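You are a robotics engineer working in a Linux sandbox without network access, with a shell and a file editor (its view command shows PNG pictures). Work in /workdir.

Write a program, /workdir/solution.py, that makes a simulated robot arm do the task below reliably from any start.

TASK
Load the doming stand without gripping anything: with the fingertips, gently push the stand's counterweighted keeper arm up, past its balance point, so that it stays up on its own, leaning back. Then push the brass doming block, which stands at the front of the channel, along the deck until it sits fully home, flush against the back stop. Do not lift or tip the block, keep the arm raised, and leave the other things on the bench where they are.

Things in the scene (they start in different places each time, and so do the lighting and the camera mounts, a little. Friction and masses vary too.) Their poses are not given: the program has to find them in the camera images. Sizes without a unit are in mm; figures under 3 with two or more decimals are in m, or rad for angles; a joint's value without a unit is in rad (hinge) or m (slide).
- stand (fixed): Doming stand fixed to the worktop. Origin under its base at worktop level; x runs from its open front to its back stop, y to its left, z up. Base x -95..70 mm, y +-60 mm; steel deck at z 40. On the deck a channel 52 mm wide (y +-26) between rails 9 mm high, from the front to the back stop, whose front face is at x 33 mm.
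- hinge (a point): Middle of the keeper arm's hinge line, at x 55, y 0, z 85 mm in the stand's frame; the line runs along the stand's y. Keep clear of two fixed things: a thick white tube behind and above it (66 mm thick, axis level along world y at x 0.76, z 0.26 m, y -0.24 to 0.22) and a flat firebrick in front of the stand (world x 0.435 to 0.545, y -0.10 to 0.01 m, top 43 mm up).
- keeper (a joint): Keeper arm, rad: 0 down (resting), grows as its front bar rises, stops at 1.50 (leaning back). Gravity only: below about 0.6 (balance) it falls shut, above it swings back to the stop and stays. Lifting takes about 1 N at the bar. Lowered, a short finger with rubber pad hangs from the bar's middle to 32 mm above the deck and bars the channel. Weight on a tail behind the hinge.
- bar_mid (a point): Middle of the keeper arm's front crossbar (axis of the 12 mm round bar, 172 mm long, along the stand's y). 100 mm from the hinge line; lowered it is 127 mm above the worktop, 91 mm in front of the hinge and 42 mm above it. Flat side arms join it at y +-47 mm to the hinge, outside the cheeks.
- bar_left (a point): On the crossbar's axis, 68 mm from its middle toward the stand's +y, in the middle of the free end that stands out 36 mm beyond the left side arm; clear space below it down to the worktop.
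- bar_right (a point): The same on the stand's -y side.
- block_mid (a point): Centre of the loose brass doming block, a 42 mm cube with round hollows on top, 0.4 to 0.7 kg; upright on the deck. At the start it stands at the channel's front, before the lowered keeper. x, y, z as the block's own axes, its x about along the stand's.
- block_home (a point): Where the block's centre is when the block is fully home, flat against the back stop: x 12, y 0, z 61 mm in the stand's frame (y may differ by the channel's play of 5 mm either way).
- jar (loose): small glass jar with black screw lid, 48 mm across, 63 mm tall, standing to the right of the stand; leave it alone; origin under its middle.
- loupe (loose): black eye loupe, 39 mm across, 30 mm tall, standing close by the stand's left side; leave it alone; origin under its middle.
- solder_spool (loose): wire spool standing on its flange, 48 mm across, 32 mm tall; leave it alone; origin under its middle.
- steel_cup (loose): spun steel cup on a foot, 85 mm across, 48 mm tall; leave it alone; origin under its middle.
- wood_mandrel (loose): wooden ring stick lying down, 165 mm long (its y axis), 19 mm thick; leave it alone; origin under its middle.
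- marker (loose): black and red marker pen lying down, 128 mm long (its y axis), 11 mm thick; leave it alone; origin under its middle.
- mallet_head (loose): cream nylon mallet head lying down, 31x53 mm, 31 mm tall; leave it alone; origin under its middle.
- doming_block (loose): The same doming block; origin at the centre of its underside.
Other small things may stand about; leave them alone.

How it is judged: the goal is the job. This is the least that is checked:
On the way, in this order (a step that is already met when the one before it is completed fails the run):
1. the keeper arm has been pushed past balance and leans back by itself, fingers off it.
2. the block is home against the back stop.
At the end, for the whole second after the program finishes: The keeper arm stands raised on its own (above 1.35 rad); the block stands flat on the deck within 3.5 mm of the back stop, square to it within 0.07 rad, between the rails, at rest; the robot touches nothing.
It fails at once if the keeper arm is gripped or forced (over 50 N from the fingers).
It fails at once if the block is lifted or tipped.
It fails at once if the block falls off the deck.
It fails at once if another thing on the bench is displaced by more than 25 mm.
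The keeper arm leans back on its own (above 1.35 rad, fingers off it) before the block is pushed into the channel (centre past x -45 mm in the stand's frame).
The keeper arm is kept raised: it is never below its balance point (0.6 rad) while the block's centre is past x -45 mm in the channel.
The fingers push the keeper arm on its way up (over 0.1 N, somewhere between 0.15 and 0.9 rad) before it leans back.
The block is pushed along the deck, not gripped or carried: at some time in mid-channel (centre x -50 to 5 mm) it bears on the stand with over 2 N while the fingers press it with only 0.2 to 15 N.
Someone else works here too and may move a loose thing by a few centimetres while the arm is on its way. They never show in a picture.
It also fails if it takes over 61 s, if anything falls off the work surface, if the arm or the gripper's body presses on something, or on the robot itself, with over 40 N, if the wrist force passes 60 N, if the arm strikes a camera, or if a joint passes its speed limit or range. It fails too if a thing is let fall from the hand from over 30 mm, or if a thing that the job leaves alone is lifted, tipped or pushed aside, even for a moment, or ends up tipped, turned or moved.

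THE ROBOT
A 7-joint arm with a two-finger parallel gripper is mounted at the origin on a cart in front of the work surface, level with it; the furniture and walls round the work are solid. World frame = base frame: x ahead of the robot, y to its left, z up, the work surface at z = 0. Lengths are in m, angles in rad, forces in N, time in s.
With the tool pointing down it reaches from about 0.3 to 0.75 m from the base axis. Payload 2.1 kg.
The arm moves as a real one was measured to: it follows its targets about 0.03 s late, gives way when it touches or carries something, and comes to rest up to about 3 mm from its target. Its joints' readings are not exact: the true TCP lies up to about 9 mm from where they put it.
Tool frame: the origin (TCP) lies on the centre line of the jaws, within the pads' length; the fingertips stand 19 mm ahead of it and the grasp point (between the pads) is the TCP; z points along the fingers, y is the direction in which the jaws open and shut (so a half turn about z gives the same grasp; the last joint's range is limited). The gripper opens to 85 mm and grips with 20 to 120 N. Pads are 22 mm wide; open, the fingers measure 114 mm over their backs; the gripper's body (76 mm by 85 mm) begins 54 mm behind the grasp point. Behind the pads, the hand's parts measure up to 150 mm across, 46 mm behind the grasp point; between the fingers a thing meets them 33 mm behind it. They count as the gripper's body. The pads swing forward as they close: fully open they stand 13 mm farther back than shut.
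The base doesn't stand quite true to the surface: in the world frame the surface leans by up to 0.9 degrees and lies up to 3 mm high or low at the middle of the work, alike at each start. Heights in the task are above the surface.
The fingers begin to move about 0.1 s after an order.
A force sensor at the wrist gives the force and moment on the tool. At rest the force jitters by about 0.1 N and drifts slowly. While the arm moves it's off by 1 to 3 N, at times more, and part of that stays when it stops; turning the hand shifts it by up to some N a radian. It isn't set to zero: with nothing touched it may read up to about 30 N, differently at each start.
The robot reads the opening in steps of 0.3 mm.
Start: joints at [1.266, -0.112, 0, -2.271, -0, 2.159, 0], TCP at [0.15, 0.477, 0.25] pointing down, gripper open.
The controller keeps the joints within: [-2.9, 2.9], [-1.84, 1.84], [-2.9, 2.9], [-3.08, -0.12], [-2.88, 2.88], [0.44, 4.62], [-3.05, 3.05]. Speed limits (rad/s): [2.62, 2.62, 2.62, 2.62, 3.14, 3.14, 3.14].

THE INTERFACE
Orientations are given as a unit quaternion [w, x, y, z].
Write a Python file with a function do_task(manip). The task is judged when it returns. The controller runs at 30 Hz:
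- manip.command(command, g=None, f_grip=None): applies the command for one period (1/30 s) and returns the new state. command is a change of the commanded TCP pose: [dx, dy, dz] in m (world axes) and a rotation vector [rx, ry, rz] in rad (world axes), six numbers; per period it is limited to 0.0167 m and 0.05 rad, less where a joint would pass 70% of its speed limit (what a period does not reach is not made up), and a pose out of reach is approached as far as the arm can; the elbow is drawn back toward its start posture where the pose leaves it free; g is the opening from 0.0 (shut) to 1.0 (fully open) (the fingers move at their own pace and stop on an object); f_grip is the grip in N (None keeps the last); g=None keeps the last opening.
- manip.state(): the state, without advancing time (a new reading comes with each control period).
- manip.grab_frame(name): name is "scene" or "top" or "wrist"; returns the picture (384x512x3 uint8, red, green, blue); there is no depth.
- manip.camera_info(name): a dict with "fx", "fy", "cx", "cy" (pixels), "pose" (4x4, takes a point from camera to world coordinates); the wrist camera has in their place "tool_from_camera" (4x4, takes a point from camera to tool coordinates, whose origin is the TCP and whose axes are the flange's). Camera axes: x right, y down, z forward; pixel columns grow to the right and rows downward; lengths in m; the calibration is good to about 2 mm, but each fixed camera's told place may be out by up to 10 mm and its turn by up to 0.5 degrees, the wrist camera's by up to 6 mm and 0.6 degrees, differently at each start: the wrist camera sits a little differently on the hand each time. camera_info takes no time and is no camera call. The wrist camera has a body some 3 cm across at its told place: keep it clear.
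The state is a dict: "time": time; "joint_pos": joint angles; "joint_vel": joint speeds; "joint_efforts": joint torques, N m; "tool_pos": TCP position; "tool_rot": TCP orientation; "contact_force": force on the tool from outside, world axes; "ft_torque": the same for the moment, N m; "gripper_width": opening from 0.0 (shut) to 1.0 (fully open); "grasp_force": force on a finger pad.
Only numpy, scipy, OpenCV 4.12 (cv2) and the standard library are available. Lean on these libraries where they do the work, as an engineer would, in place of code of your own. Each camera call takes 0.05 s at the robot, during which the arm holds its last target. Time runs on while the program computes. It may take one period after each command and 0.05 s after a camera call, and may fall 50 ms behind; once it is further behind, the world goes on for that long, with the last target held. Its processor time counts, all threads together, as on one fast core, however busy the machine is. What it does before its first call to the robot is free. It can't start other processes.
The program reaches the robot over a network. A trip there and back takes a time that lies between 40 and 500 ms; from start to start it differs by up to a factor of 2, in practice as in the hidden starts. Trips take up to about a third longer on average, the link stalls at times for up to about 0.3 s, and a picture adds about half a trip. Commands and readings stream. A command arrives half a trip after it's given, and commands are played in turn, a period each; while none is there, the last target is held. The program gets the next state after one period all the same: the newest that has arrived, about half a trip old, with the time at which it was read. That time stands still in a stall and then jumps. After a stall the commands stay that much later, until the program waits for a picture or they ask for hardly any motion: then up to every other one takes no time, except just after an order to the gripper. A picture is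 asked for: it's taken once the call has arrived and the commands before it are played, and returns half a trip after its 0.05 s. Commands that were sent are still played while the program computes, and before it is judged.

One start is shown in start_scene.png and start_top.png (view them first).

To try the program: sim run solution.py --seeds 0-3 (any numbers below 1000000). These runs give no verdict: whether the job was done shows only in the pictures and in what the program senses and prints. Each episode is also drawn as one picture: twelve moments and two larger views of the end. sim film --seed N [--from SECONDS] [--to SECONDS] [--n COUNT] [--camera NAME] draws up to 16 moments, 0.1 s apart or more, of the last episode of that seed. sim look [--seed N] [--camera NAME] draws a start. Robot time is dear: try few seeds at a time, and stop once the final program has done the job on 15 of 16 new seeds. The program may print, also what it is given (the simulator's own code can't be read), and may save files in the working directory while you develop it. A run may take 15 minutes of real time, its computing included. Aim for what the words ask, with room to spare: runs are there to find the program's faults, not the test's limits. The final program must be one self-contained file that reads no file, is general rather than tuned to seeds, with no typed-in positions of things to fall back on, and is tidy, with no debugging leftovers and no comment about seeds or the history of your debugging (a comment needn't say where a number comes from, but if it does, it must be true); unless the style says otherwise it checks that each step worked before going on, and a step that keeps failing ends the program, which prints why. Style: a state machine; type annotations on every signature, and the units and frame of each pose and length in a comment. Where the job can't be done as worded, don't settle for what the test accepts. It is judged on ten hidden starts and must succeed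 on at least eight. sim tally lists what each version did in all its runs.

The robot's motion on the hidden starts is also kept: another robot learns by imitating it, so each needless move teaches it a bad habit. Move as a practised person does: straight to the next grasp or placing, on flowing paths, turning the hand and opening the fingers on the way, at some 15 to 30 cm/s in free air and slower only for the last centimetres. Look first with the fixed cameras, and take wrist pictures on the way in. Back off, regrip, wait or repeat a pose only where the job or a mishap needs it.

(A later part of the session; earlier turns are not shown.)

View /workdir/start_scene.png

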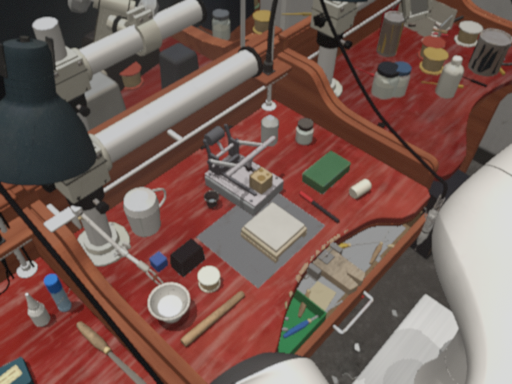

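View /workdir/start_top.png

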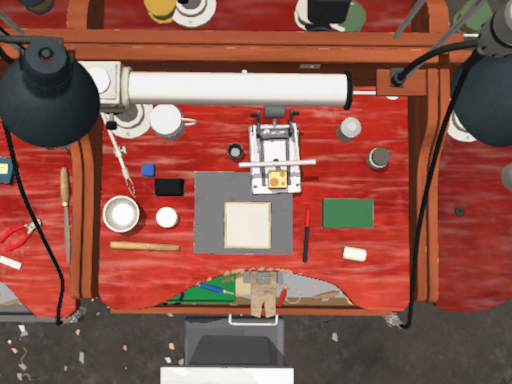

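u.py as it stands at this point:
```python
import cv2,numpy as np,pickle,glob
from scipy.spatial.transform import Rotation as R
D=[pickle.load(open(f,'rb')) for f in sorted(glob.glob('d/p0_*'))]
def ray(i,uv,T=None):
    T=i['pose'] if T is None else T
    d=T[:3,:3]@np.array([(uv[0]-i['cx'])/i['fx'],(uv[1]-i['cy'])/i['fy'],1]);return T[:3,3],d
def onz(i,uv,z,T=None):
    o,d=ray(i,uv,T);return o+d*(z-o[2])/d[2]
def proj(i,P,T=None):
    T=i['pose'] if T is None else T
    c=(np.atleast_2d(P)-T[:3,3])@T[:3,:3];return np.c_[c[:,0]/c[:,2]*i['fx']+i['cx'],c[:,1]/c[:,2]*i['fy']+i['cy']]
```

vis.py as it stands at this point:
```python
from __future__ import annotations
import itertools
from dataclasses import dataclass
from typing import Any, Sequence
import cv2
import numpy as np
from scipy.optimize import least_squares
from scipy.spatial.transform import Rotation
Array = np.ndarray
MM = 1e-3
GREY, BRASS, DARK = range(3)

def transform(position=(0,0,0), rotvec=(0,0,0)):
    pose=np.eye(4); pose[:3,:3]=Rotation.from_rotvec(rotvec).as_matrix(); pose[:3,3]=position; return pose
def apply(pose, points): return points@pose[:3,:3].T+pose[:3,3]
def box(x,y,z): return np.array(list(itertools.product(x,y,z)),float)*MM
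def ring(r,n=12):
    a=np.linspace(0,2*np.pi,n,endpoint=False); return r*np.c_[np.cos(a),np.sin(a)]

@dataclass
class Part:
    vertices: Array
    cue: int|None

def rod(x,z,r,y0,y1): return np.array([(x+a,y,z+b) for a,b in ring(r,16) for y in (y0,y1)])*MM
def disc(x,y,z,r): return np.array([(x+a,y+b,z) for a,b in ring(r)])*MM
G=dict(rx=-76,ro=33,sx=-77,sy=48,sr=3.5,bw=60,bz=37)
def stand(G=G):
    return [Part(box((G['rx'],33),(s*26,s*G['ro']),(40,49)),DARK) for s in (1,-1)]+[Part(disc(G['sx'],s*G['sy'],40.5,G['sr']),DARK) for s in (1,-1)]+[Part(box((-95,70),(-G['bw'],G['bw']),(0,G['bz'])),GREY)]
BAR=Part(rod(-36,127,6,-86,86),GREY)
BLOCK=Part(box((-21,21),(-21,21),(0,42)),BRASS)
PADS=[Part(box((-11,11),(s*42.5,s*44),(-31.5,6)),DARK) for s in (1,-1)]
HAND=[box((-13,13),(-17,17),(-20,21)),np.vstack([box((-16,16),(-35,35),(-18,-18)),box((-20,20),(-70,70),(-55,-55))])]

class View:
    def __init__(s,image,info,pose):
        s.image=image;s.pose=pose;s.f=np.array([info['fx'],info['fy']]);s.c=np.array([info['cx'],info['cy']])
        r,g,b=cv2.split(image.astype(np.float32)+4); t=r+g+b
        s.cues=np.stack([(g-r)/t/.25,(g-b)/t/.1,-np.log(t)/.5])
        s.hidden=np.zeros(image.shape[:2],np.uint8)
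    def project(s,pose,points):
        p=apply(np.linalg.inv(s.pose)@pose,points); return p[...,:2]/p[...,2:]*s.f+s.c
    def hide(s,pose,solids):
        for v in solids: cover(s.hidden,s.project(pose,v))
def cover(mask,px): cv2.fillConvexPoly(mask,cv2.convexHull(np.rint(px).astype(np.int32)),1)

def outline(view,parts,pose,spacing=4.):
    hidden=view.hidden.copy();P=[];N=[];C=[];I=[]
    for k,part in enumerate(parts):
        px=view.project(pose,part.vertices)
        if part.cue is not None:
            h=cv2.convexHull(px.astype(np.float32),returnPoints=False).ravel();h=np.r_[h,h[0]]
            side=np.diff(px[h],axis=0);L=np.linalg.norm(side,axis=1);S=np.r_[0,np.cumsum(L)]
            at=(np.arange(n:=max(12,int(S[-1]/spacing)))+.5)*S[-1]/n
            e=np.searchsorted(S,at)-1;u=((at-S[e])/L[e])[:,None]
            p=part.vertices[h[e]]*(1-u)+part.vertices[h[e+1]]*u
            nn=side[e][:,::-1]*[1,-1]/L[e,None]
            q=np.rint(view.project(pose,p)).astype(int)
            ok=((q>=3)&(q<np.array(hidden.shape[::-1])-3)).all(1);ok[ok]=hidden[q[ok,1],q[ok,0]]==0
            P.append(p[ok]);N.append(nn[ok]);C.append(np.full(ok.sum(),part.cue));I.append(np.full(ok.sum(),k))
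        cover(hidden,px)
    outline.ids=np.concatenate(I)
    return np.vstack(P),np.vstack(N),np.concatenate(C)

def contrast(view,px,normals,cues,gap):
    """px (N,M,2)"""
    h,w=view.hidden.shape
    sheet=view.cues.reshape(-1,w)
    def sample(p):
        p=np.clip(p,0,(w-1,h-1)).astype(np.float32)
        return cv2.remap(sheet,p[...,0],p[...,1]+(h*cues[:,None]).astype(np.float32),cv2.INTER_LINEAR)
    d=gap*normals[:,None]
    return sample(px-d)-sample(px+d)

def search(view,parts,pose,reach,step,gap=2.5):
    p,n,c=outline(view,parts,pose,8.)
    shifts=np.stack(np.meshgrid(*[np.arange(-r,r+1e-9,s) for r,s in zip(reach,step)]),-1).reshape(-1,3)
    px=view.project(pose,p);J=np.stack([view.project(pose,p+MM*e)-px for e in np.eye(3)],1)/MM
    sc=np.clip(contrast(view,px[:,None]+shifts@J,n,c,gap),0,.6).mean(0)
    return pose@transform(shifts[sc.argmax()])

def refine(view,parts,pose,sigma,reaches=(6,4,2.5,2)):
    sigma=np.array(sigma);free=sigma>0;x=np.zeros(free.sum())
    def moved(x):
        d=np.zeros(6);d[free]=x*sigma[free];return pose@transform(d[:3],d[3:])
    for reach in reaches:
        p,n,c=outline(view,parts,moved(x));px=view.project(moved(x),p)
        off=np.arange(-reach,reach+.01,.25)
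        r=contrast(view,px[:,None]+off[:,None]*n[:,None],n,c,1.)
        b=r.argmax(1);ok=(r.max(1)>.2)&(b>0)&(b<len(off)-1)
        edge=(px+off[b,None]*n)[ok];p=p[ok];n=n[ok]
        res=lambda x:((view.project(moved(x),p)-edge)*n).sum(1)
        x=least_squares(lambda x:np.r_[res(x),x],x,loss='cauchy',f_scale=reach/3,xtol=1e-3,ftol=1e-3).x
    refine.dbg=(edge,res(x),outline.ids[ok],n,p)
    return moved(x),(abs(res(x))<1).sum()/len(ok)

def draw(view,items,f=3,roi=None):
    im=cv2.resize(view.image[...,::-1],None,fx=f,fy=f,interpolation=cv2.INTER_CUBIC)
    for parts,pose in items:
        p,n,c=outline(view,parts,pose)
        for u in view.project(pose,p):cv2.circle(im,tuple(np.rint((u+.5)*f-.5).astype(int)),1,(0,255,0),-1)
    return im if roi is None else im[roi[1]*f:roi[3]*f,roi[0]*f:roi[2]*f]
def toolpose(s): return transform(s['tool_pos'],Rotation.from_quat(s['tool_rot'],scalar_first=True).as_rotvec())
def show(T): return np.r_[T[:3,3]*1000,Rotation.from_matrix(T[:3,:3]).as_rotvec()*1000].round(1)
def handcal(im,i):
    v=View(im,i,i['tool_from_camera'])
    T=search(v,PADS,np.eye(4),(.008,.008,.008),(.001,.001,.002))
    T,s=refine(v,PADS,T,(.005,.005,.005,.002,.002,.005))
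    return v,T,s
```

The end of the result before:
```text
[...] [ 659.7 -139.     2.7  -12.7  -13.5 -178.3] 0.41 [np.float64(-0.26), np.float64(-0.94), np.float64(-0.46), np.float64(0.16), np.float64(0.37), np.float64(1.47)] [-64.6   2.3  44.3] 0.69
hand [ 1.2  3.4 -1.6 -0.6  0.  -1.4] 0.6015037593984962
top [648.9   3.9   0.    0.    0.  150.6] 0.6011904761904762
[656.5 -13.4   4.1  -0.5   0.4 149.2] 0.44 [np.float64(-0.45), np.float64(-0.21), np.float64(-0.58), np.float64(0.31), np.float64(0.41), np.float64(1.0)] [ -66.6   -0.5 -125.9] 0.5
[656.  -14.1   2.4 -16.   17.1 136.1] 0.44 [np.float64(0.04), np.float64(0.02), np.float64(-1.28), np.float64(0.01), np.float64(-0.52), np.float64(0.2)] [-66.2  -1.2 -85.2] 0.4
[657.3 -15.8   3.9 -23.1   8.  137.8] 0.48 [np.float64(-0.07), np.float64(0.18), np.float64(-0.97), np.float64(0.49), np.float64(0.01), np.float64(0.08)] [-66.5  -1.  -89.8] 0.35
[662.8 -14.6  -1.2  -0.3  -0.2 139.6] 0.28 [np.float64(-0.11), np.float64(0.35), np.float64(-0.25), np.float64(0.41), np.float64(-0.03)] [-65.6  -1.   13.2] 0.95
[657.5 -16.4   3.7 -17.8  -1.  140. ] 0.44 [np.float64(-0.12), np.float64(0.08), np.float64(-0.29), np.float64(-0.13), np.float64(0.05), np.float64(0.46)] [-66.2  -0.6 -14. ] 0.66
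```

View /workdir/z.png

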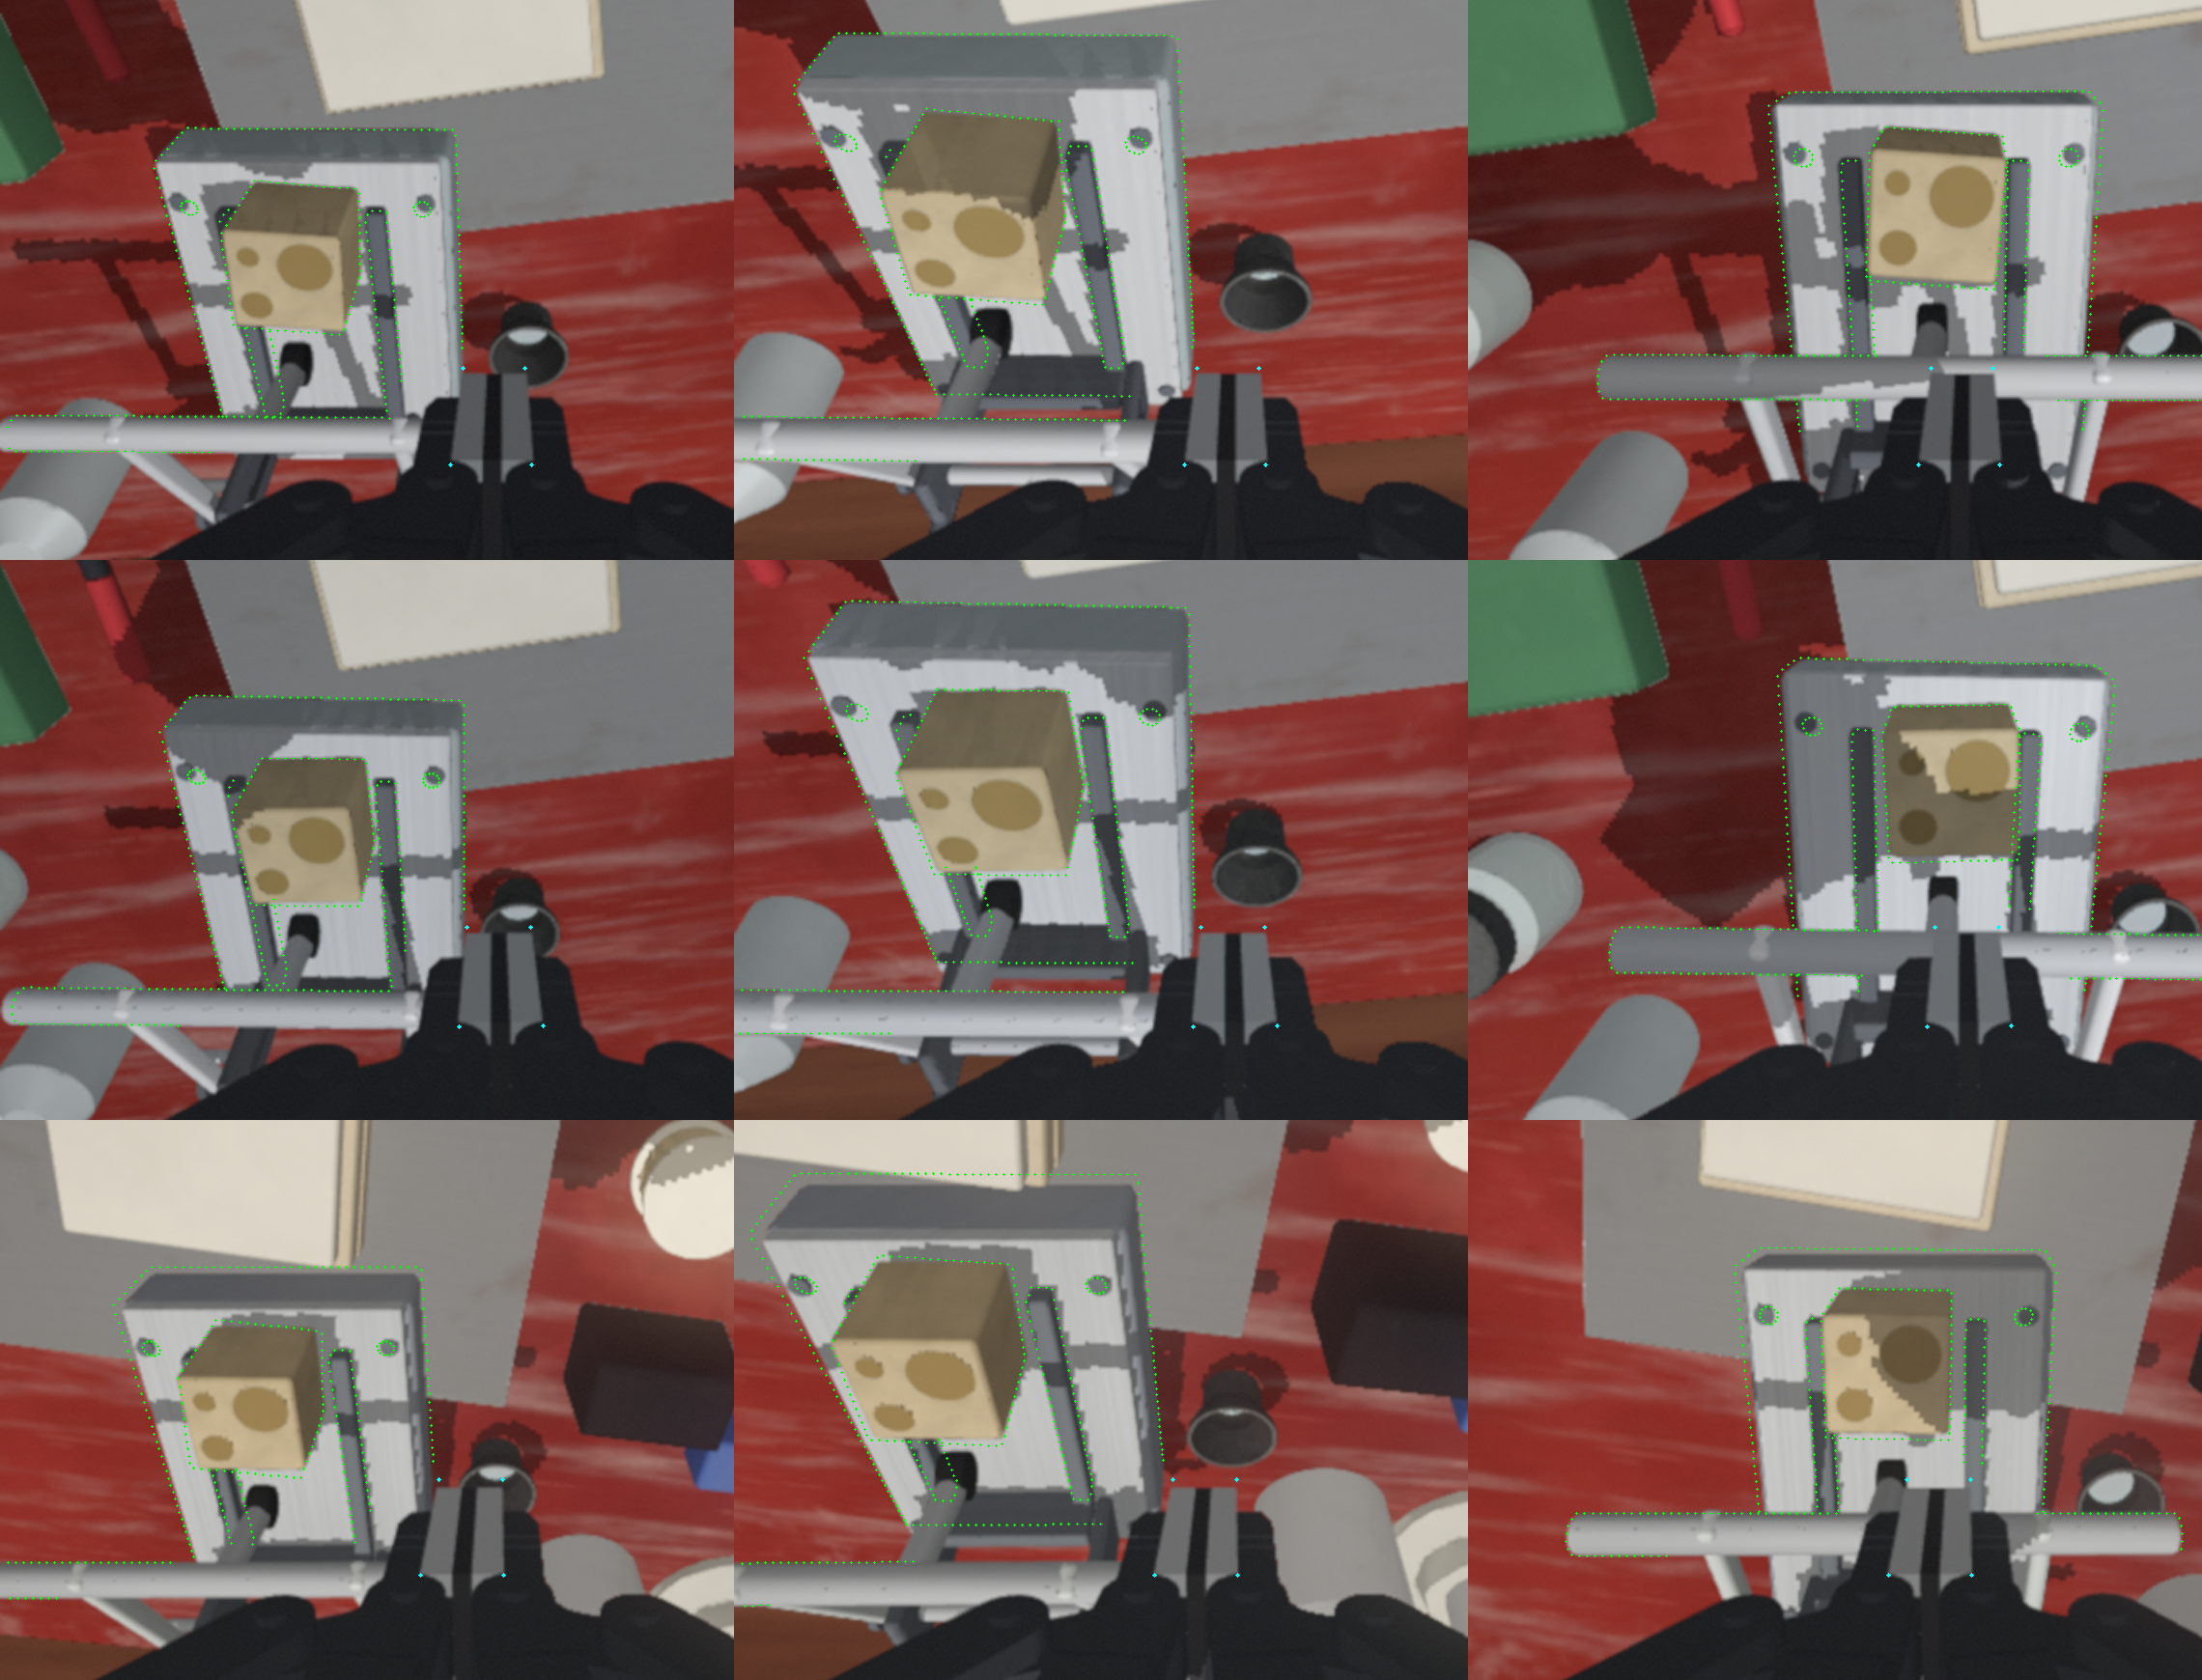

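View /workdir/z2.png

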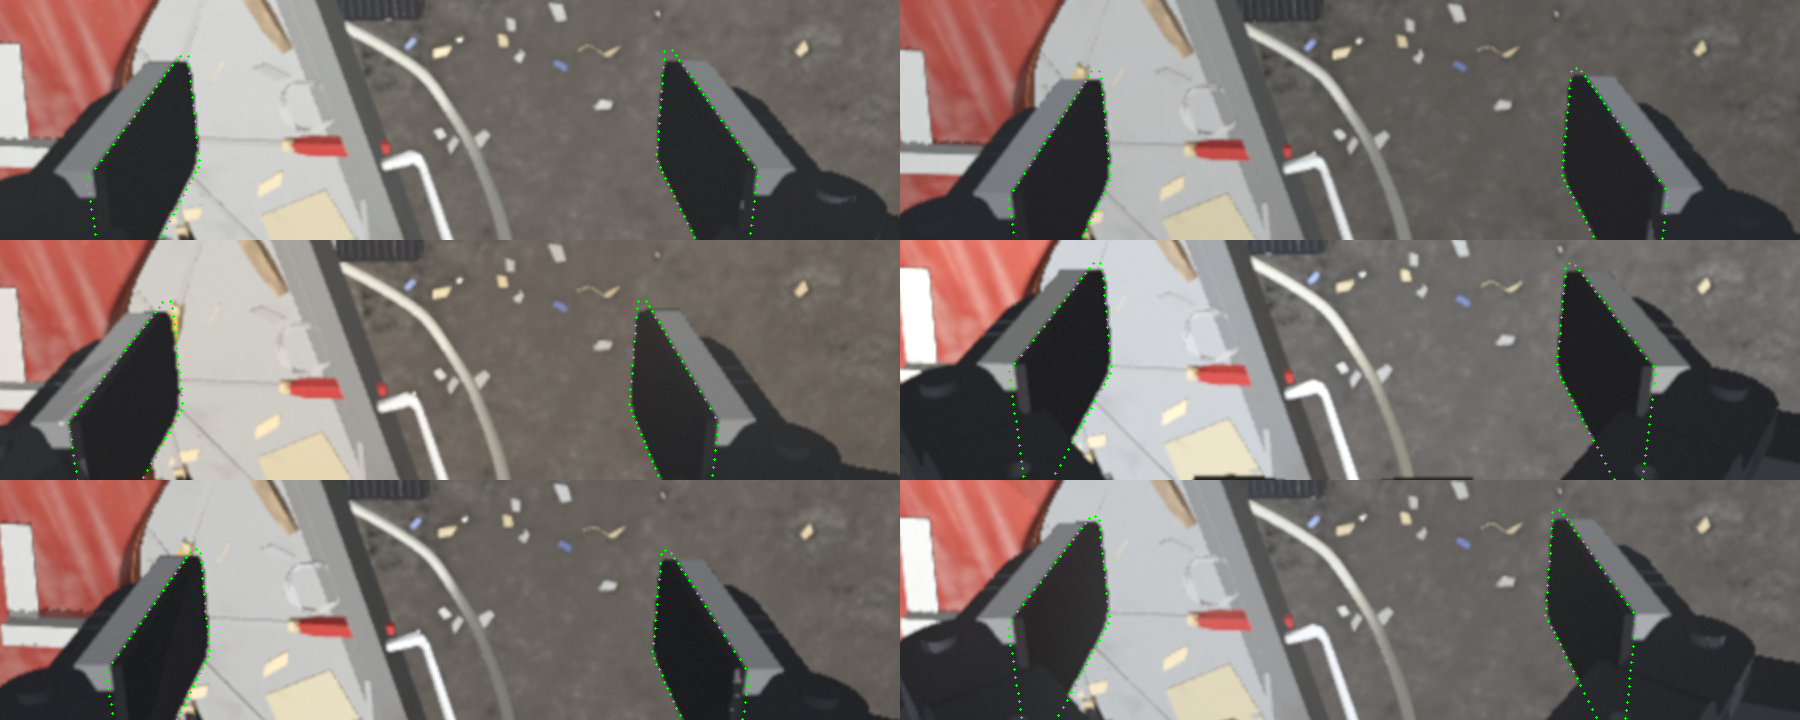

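```bash
cd /workdir; python3 - <<'E'
s=open('vis.py').read()
a=s.index('def refine');b=s.index('def draw')
s=s[:a]+'''def refine(view,parts,pose,sigma,reaches=(6,4,2.5,2)):
    sigma=np.array(sigma);free=sigma>0;x=np.zeros(free.sum())
    def moved(x):
        d=np.zeros(6);d[free]=x*sigma[free];return pose@transform(d[:3],d[3:])
    for reach in reaches:
        p,n,c=outline(view,parts,moved(x),3.);px=view.project(moved(x),p)
        off=np.arange(-reach,reach+.01,.25)
        line=px[:,None]+off[:,None]*n[:,None]
        r=contrast(view,line,n,c,1.)
        b=r.argmax(1)
        col=lambda q:cv2.remap(view.rgb,q.astype(np.float32),None,cv2.INTER_LINEAR)
        g=np.linalg.norm(col(line+n[:,None]*.75)-col(line-n[:,None]*.75),axis=2)
        b=(g*(abs(off-off[b,None])<=1.25)).argmax(1)
        ok=(r.max(1)>.2)&(b>0)&(b<len(off)-1)
        edge=(px+off[b,None]*n)[ok];p=p[ok];n=n[ok]
        res=lambda x:((view.project(moved(x),p)-edge)*n).sum(1)
        def f(x):
            r=res(x);k=reach/3
            return np.r_[np.sign(r)*k*np.sqrt(np.log1p((r/k)**2)),2*x]
        x=least_squares(f,x,xtol=1e-3,ftol=1e-3).x
    refine.dbg=(edge,res(x),outline.ids[ok],n,p)
    return moved(x),(abs(res(x))<1).sum()/len(ok)

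'''+s[b:]
s=s.replace("s.image=image;","s.image=image;s.rgb=image.astype(np.float32);").replace("-np.log(t)/.5])","-np.log(t)/.5,np.log(t)/.5])").replace("GREY, BRASS, DARK = range(3)","GREY, BRASS, DARK, BRIGHT = range(4)")
a=s.index('G=dict');b=s.index('BAR=')
s=s[:a]+'''G=dict(rx=-76,ro=33,ri=26,sx=-79,sy=50,sr=3.5,bw=60,bz=36,bf=-95,dw=57.5,df=-93)
def stand(G=G):
    return [Part(box((G['rx'],33),(s*G['ri'],s*G['ro']),(40,49)),DARK) for s in (1,-1)]+[Part(disc(G['sx'],s*G['sy'],40.5,G['sr']),DARK) for s in (1,-1)]+[Part(box((G['df'],68),(-G['dw'],G['dw']),(40,40)),BRIGHT),Part(box((G['bf'],70),(-G['bw'],G['bw']),(0,G['bz'])),GREY)]
'''+s[b:]
open('vis.py','w').write(s)
E
cat > t2.py <<'E'
from u import D,pickle,glob
from vis import *
np.set_printoptions(suppress=True,linewidth=200)
V=[]
for f in sorted(glob.glob('d/p1_*')):
    rec,log,(x,y,yaw)=pickle.load(open(f,'rb'));W=[r for r in rec if r[0]=='wrist']
    v,H,s=handcal(W[0][1],W[0][2]);print('hand',show(H),s)
    tc=np.linalg.inv(H)@W[0][2]['tool_from_camera']
    T0=transform((x,y,0),(0,0,yaw));parts=[BAR,Part(BLOCK.vertices+[-.066,0,.04],None)]+stand()
    for _,im,i,st in W[1:]:
        v=View(im,i,toolpose(st)@tc);v.hide(toolpose(st),HAND)
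        T=search(v,parts,T0,(.027,.027,.012),(.003,.003,.006))
        T,s=refine(v,parts,T,(.01,.01,.01,.01,.01,.05));V.append([v,T]);print(show(T),round(s,2))
g=dict(G)
for it in range(4):
    acc={k:[] for k in g}
    for e in V:
        v=e[0];mk=lambda g:[BAR,Part(BLOCK.vertices+[-.066,0,.04],None)]+stand(g)
        e[1],s=refine(v,mk(g),e[1],(.01,.01,.01,.002,.002,.05),(3,2))
        if it==3:print(show(e[1]),round(s,2))
    for k in g:
        sc=[];ds=np.arange(-2,2.1,.25)
        for d in ds:
            t=0
            for v,T in V:
                p,n,c=outline(v,mk({**g,k:g[k]+d}),T,2.);px=v.project(T,p)
                col=lambda q:cv2.remap(v.rgb,q[:,None].astype(np.float32),None,cv2.INTER_LINEAR)[:,0]
                r=contrast(v,px[:,None],n,c,1.)[:,0]
                t+=(np.linalg.norm(col(px+.75*n)-col(px-.75*n),axis=1)*(r>.1)).mean()
            sc.append(t)
        g[k]+=float(ds[np.argmax(sc)])
    print(g)
rows=[np.hstack([draw(V[5*a+b][0],[(mk(g),V[5*a+b][1])],2)[120:700,:760] for b in (0,3,4)]) for a in range(3)]
cv2.imwrite('z.png',np.vstack(rows))
E
python3 t2.py
```

View /workdir/z.png

```text
hand [ 3.1 -1.2 -0.1  0.4 -0.1  1.8] 0.6705202312138728
[ 657.  -131.8   -1.3    2.8    1.3 -153.8] 0.42
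[ 657.  -131.1    0.6    4.8   -1.4 -151. ] 0.39
[ 656.4 -129.6    1.2    3.4    1.8 -149.3] 0.34
[ 654.6 -132.    -1.    -6.7   -3.5 -151.9] 0.42
[ 650.2 -131.6    2.6    5.6   20.  -144.8] 0.48
hand [ 1.9 -2.6 -2.5 -0.7 -0.  -2.1] 0.6342857142857142
[ 661.8 -139.3    0.4   -3.9   -0.2 -177.3] 0.44
[ 661.3 -138.3    2.1   -6.6   -2.1 -178.4] 0.42
[ 661.1 -136.9    2.1   -6.8   -6.4 -177. ] 0.36
[ 659.7 -139.    -0.9   -9.1   -3.5 -175.1] 0.41
[ 655.5 -139.2    5.    -3.8    6.6 -167.1] 0.48
hand [ 1.1  3.4 -1.8 -0.5  0.  -1.3] 0.6610169491525424
[653.5 -13.    6.2   1.1   4.3 148.7] 0.45
[653.5 -12.9   4.9  -5.6   7.6 142.7] 0.37
[656.4 -15.7   3.3 -15.8   0.9 140.2] 0.41
[659.9 -15.1  -1.1   0.2  -3.  151.7] 0.44
[655.1 -15.    4.3   0.9  11.8 152.7] 0.44
{'rx': -74.25, 'ro': 33.5, 'ri': 25.75, 'sx': -77.0, 'sy': 50.0, 'sr': 3.0, 'bw': 60.0, 'bz': 36.25, 'bf': -95.0, 'dw': 57.5, 'df': -93.0}
{'rx': -73.75, 'ro': 33.5, 'ri': 26.0, 'sx': -77.25, 'sy': 50.25, 'sr': 2.5, 'bw': 60.0, 'bz': 36.0, 'bf': -95.0, 'dw': 57.25, 'df': -93.0}
{'rx': -73.75, 'ro': 33.75, 'ri': 26.0, 'sx': -77.5, 'sy': 50.5, 'sr': 2.25, 'bw': 59.75, 'bz': 36.25, 'bf': -94.75, 'dw': 56.5, 'df': -93.0}
[ 656.4 -132.2   -0.7    4.2    1.1 -153.1] 0.46
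[ 656.7 -131.3    1.     6.9   -2.5 -149.6] 0.49
[ 656.  -129.8    1.5    5.5    0.8 -147.7] 0.43
[ 655.1 -132.3   -1.4   -7.5   -4.1 -152.4] 0.42
[ 650.  -131.9    2.3    5.1   22.3 -146.6] 0.5
[ 661.3 -139.7    0.8   -4.5   -0.2 -175.4] 0.48
[ 661.  -138.6    2.5   -6.5   -3.  -176.3] 0.5
[ 660.6 -136.7    3.5   -6.4   -6.1 -177.7] 0.45
[ 658.9 -138.4    0.2  -10.8   -4.3 -176.7] 0.45
[ 655.2 -139.2    5.3   -4.7    7.3 -167.4] 0.44
[654.  -13.5   5.2   1.4   5.5 152.6] 0.52
[654.6 -13.9   3.4  -6.9   8.4 141.2] 0.5
[656.7 -16.1   3.1 -16.4  -0.1 141.8] 0.54
[658.2 -15.1   0.8   0.1  -3.3 149.8] 0.52
[655.3 -15.    3.4   0.6  13.4 152.8] 0.45
{'rx': -73.5, 'ro': 33.75, 'ri': 26.25, 'sx': -77.5, 'sy': 51.0, 'sr': 2.25, 'bw': 59.5, 'bz': 36.5, 'bf': -94.5, 'dw': 56.25, 'df': -93.0}
```

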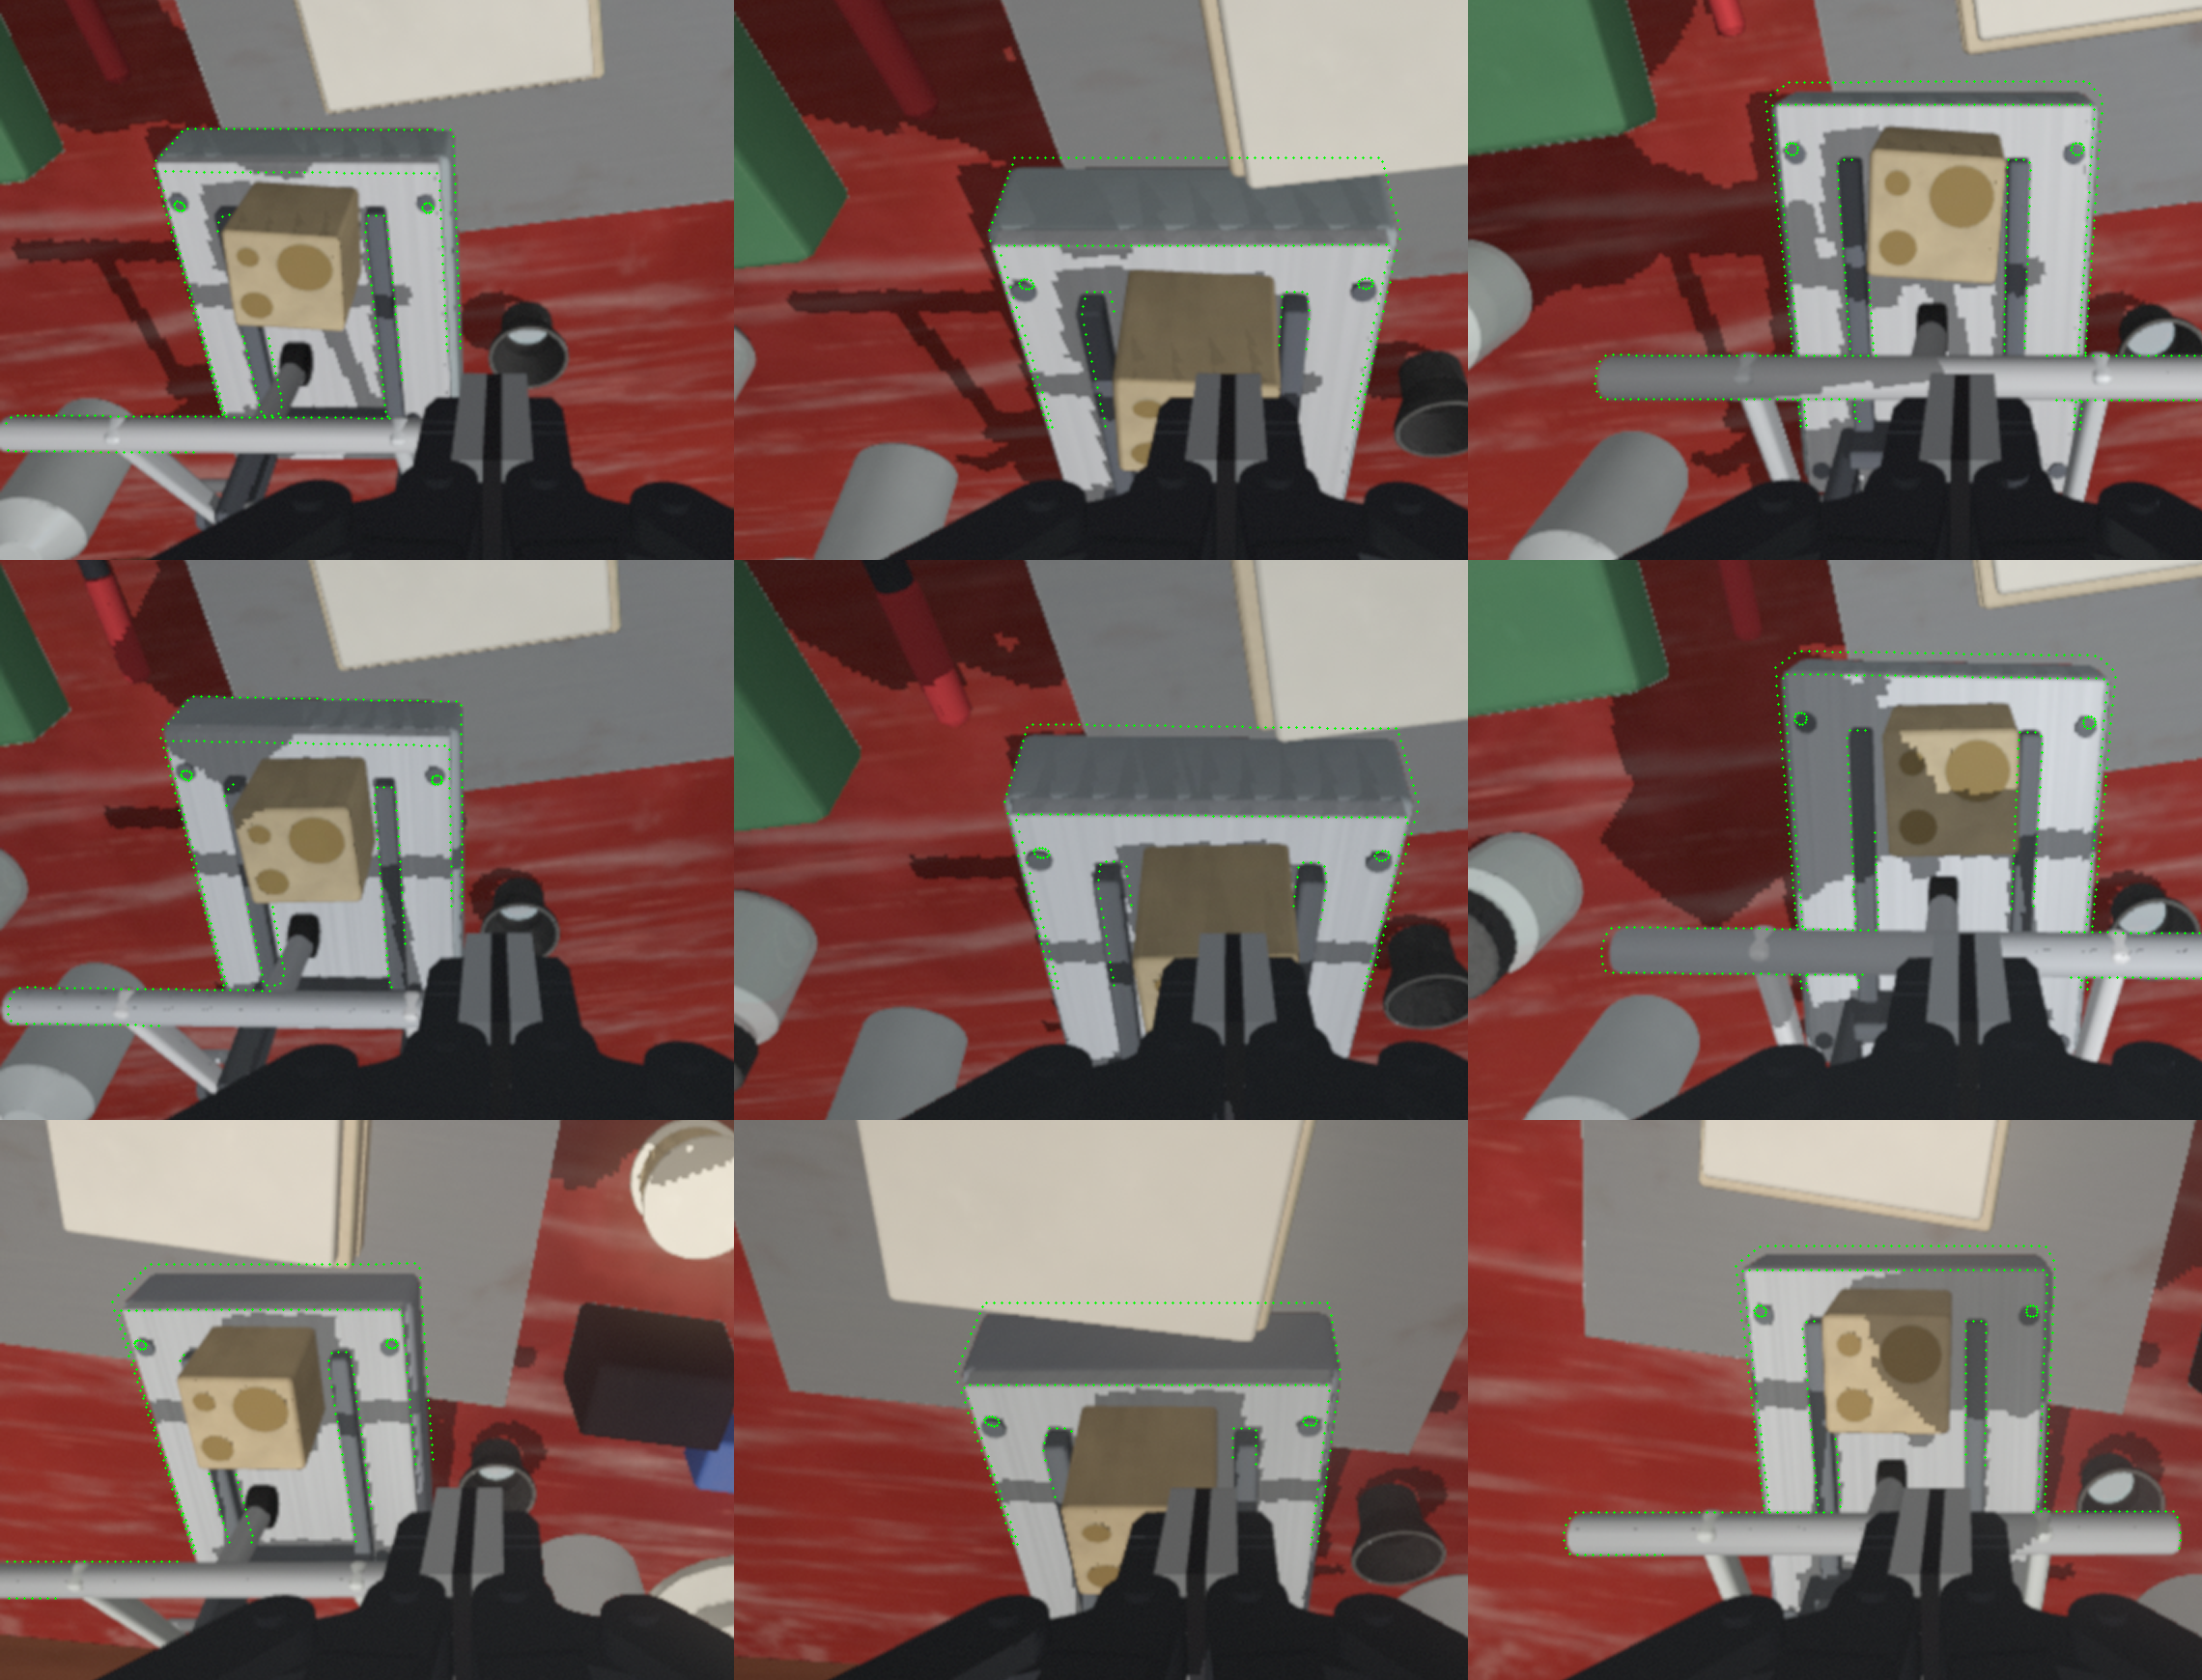

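```bash
cd /workdir; cat > t3.py <<'E'
from u import D,pickle,glob
from vis import *
import sys
np.set_printoptions(suppress=True,linewidth=200)
g=dict(rx=-76,ro=33.5,ri=26,sx=-79,sy=50,sr=3.5,bw=60,bz=36,bf=-95,dw=58,df=-95.5);g.update(eval(sys.argv[1]))
rows=[]
for f in sorted(glob.glob('d/p1_*')):
    rec,log,(x,y,yaw)=pickle.load(open(f,'rb'));W=[r for r in rec if r[0]=='wrist']
    v,H,s=handcal(W[0][1],W[0][2]);print()
    tc=np.linalg.inv(H)@W[0][2]['tool_from_camera']
    T0=transform((x,y,0),(0,0,yaw));parts=[BAR,Part(BLOCK.vertices+[-.066,0,.04],None)]+stand(g);o=[]
    for _,im,i,st in W[1:]:
        v=View(im,i,toolpose(st)@tc);v.hide(toolpose(st),HAND)
        T=search(v,parts,T0,(.027,.027,.012),(.003,.003,.006))
        T,s=refine(v,parts,T,(.01,.01,.01,.01,.01,.05));print(show(T),round(s,2))
        X,Y=np.meshgrid(np.arange(-110,10,.2),np.arange(-70,70,.2),indexing='ij')
        px=v.project(T,np.stack([X,Y,0*X+40],-1)*MM).astype(np.float32)
        r=cv2.remap(im[...,::-1],px,None,cv2.INTER_CUBIC)
        for xx in (-95,-80,-75): r[int((xx+110)*5),::4]=(0,255,0)
        for yy in (-60,-50,-34,-26,26,34,50,60): r[::4,int((yy+70)*5)]=(0,255,0)
        o.append(r[:450])
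    rows.append(np.hstack([o[0],o[3],o[4]]))
cv2.imwrite('z.png',np.vstack(rows))
E
python3 t3.py {}
```

View /workdir/z.png

```text

[ 653.7 -131.     0.8    3.6    6.  -146.9] 0.41
[ 657.  -131.1    0.4    8.6    0.1 -147.8] 0.37
[ 656.3 -129.7    1.2    5.9    1.9 -146.3] 0.35
[ 656.7 -132.2   -0.9   -3.3   -1.3 -149.4] 0.52
[ 653.9 -132.5    2.4    2.    -4.4 -146. ] 0.54

[ 659.4 -138.5    1.9   -3.2    2.1 -168.9] 0.36
[ 660.4 -137.9    1.7    5.7   -1.8 -183.9] 0.4
[ 660.9 -136.9    1.3   -1.3  -12.2 -176.2] 0.43
[ 662.7 -139.5   -0.9   -4.9   -7.  -169.8] 0.54
[ 659.  -140.3    3.   -13.5   -8.4 -171.8] 0.6

[658.6 -14.1   1.5  -3.5   4.5 146.9] 0.55
[657.9 -13.7   2.1  -9.3   7.9 142.2] 0.48
[660.6 -15.6   1.8 -10.1  -4.3 142.5] 0.45
[662.  -14.6  -0.9  -1.8  -1.6 148. ] 0.43
[658.9 -14.7   2.9  -1.2  -7.4 149.2] 0.53
```

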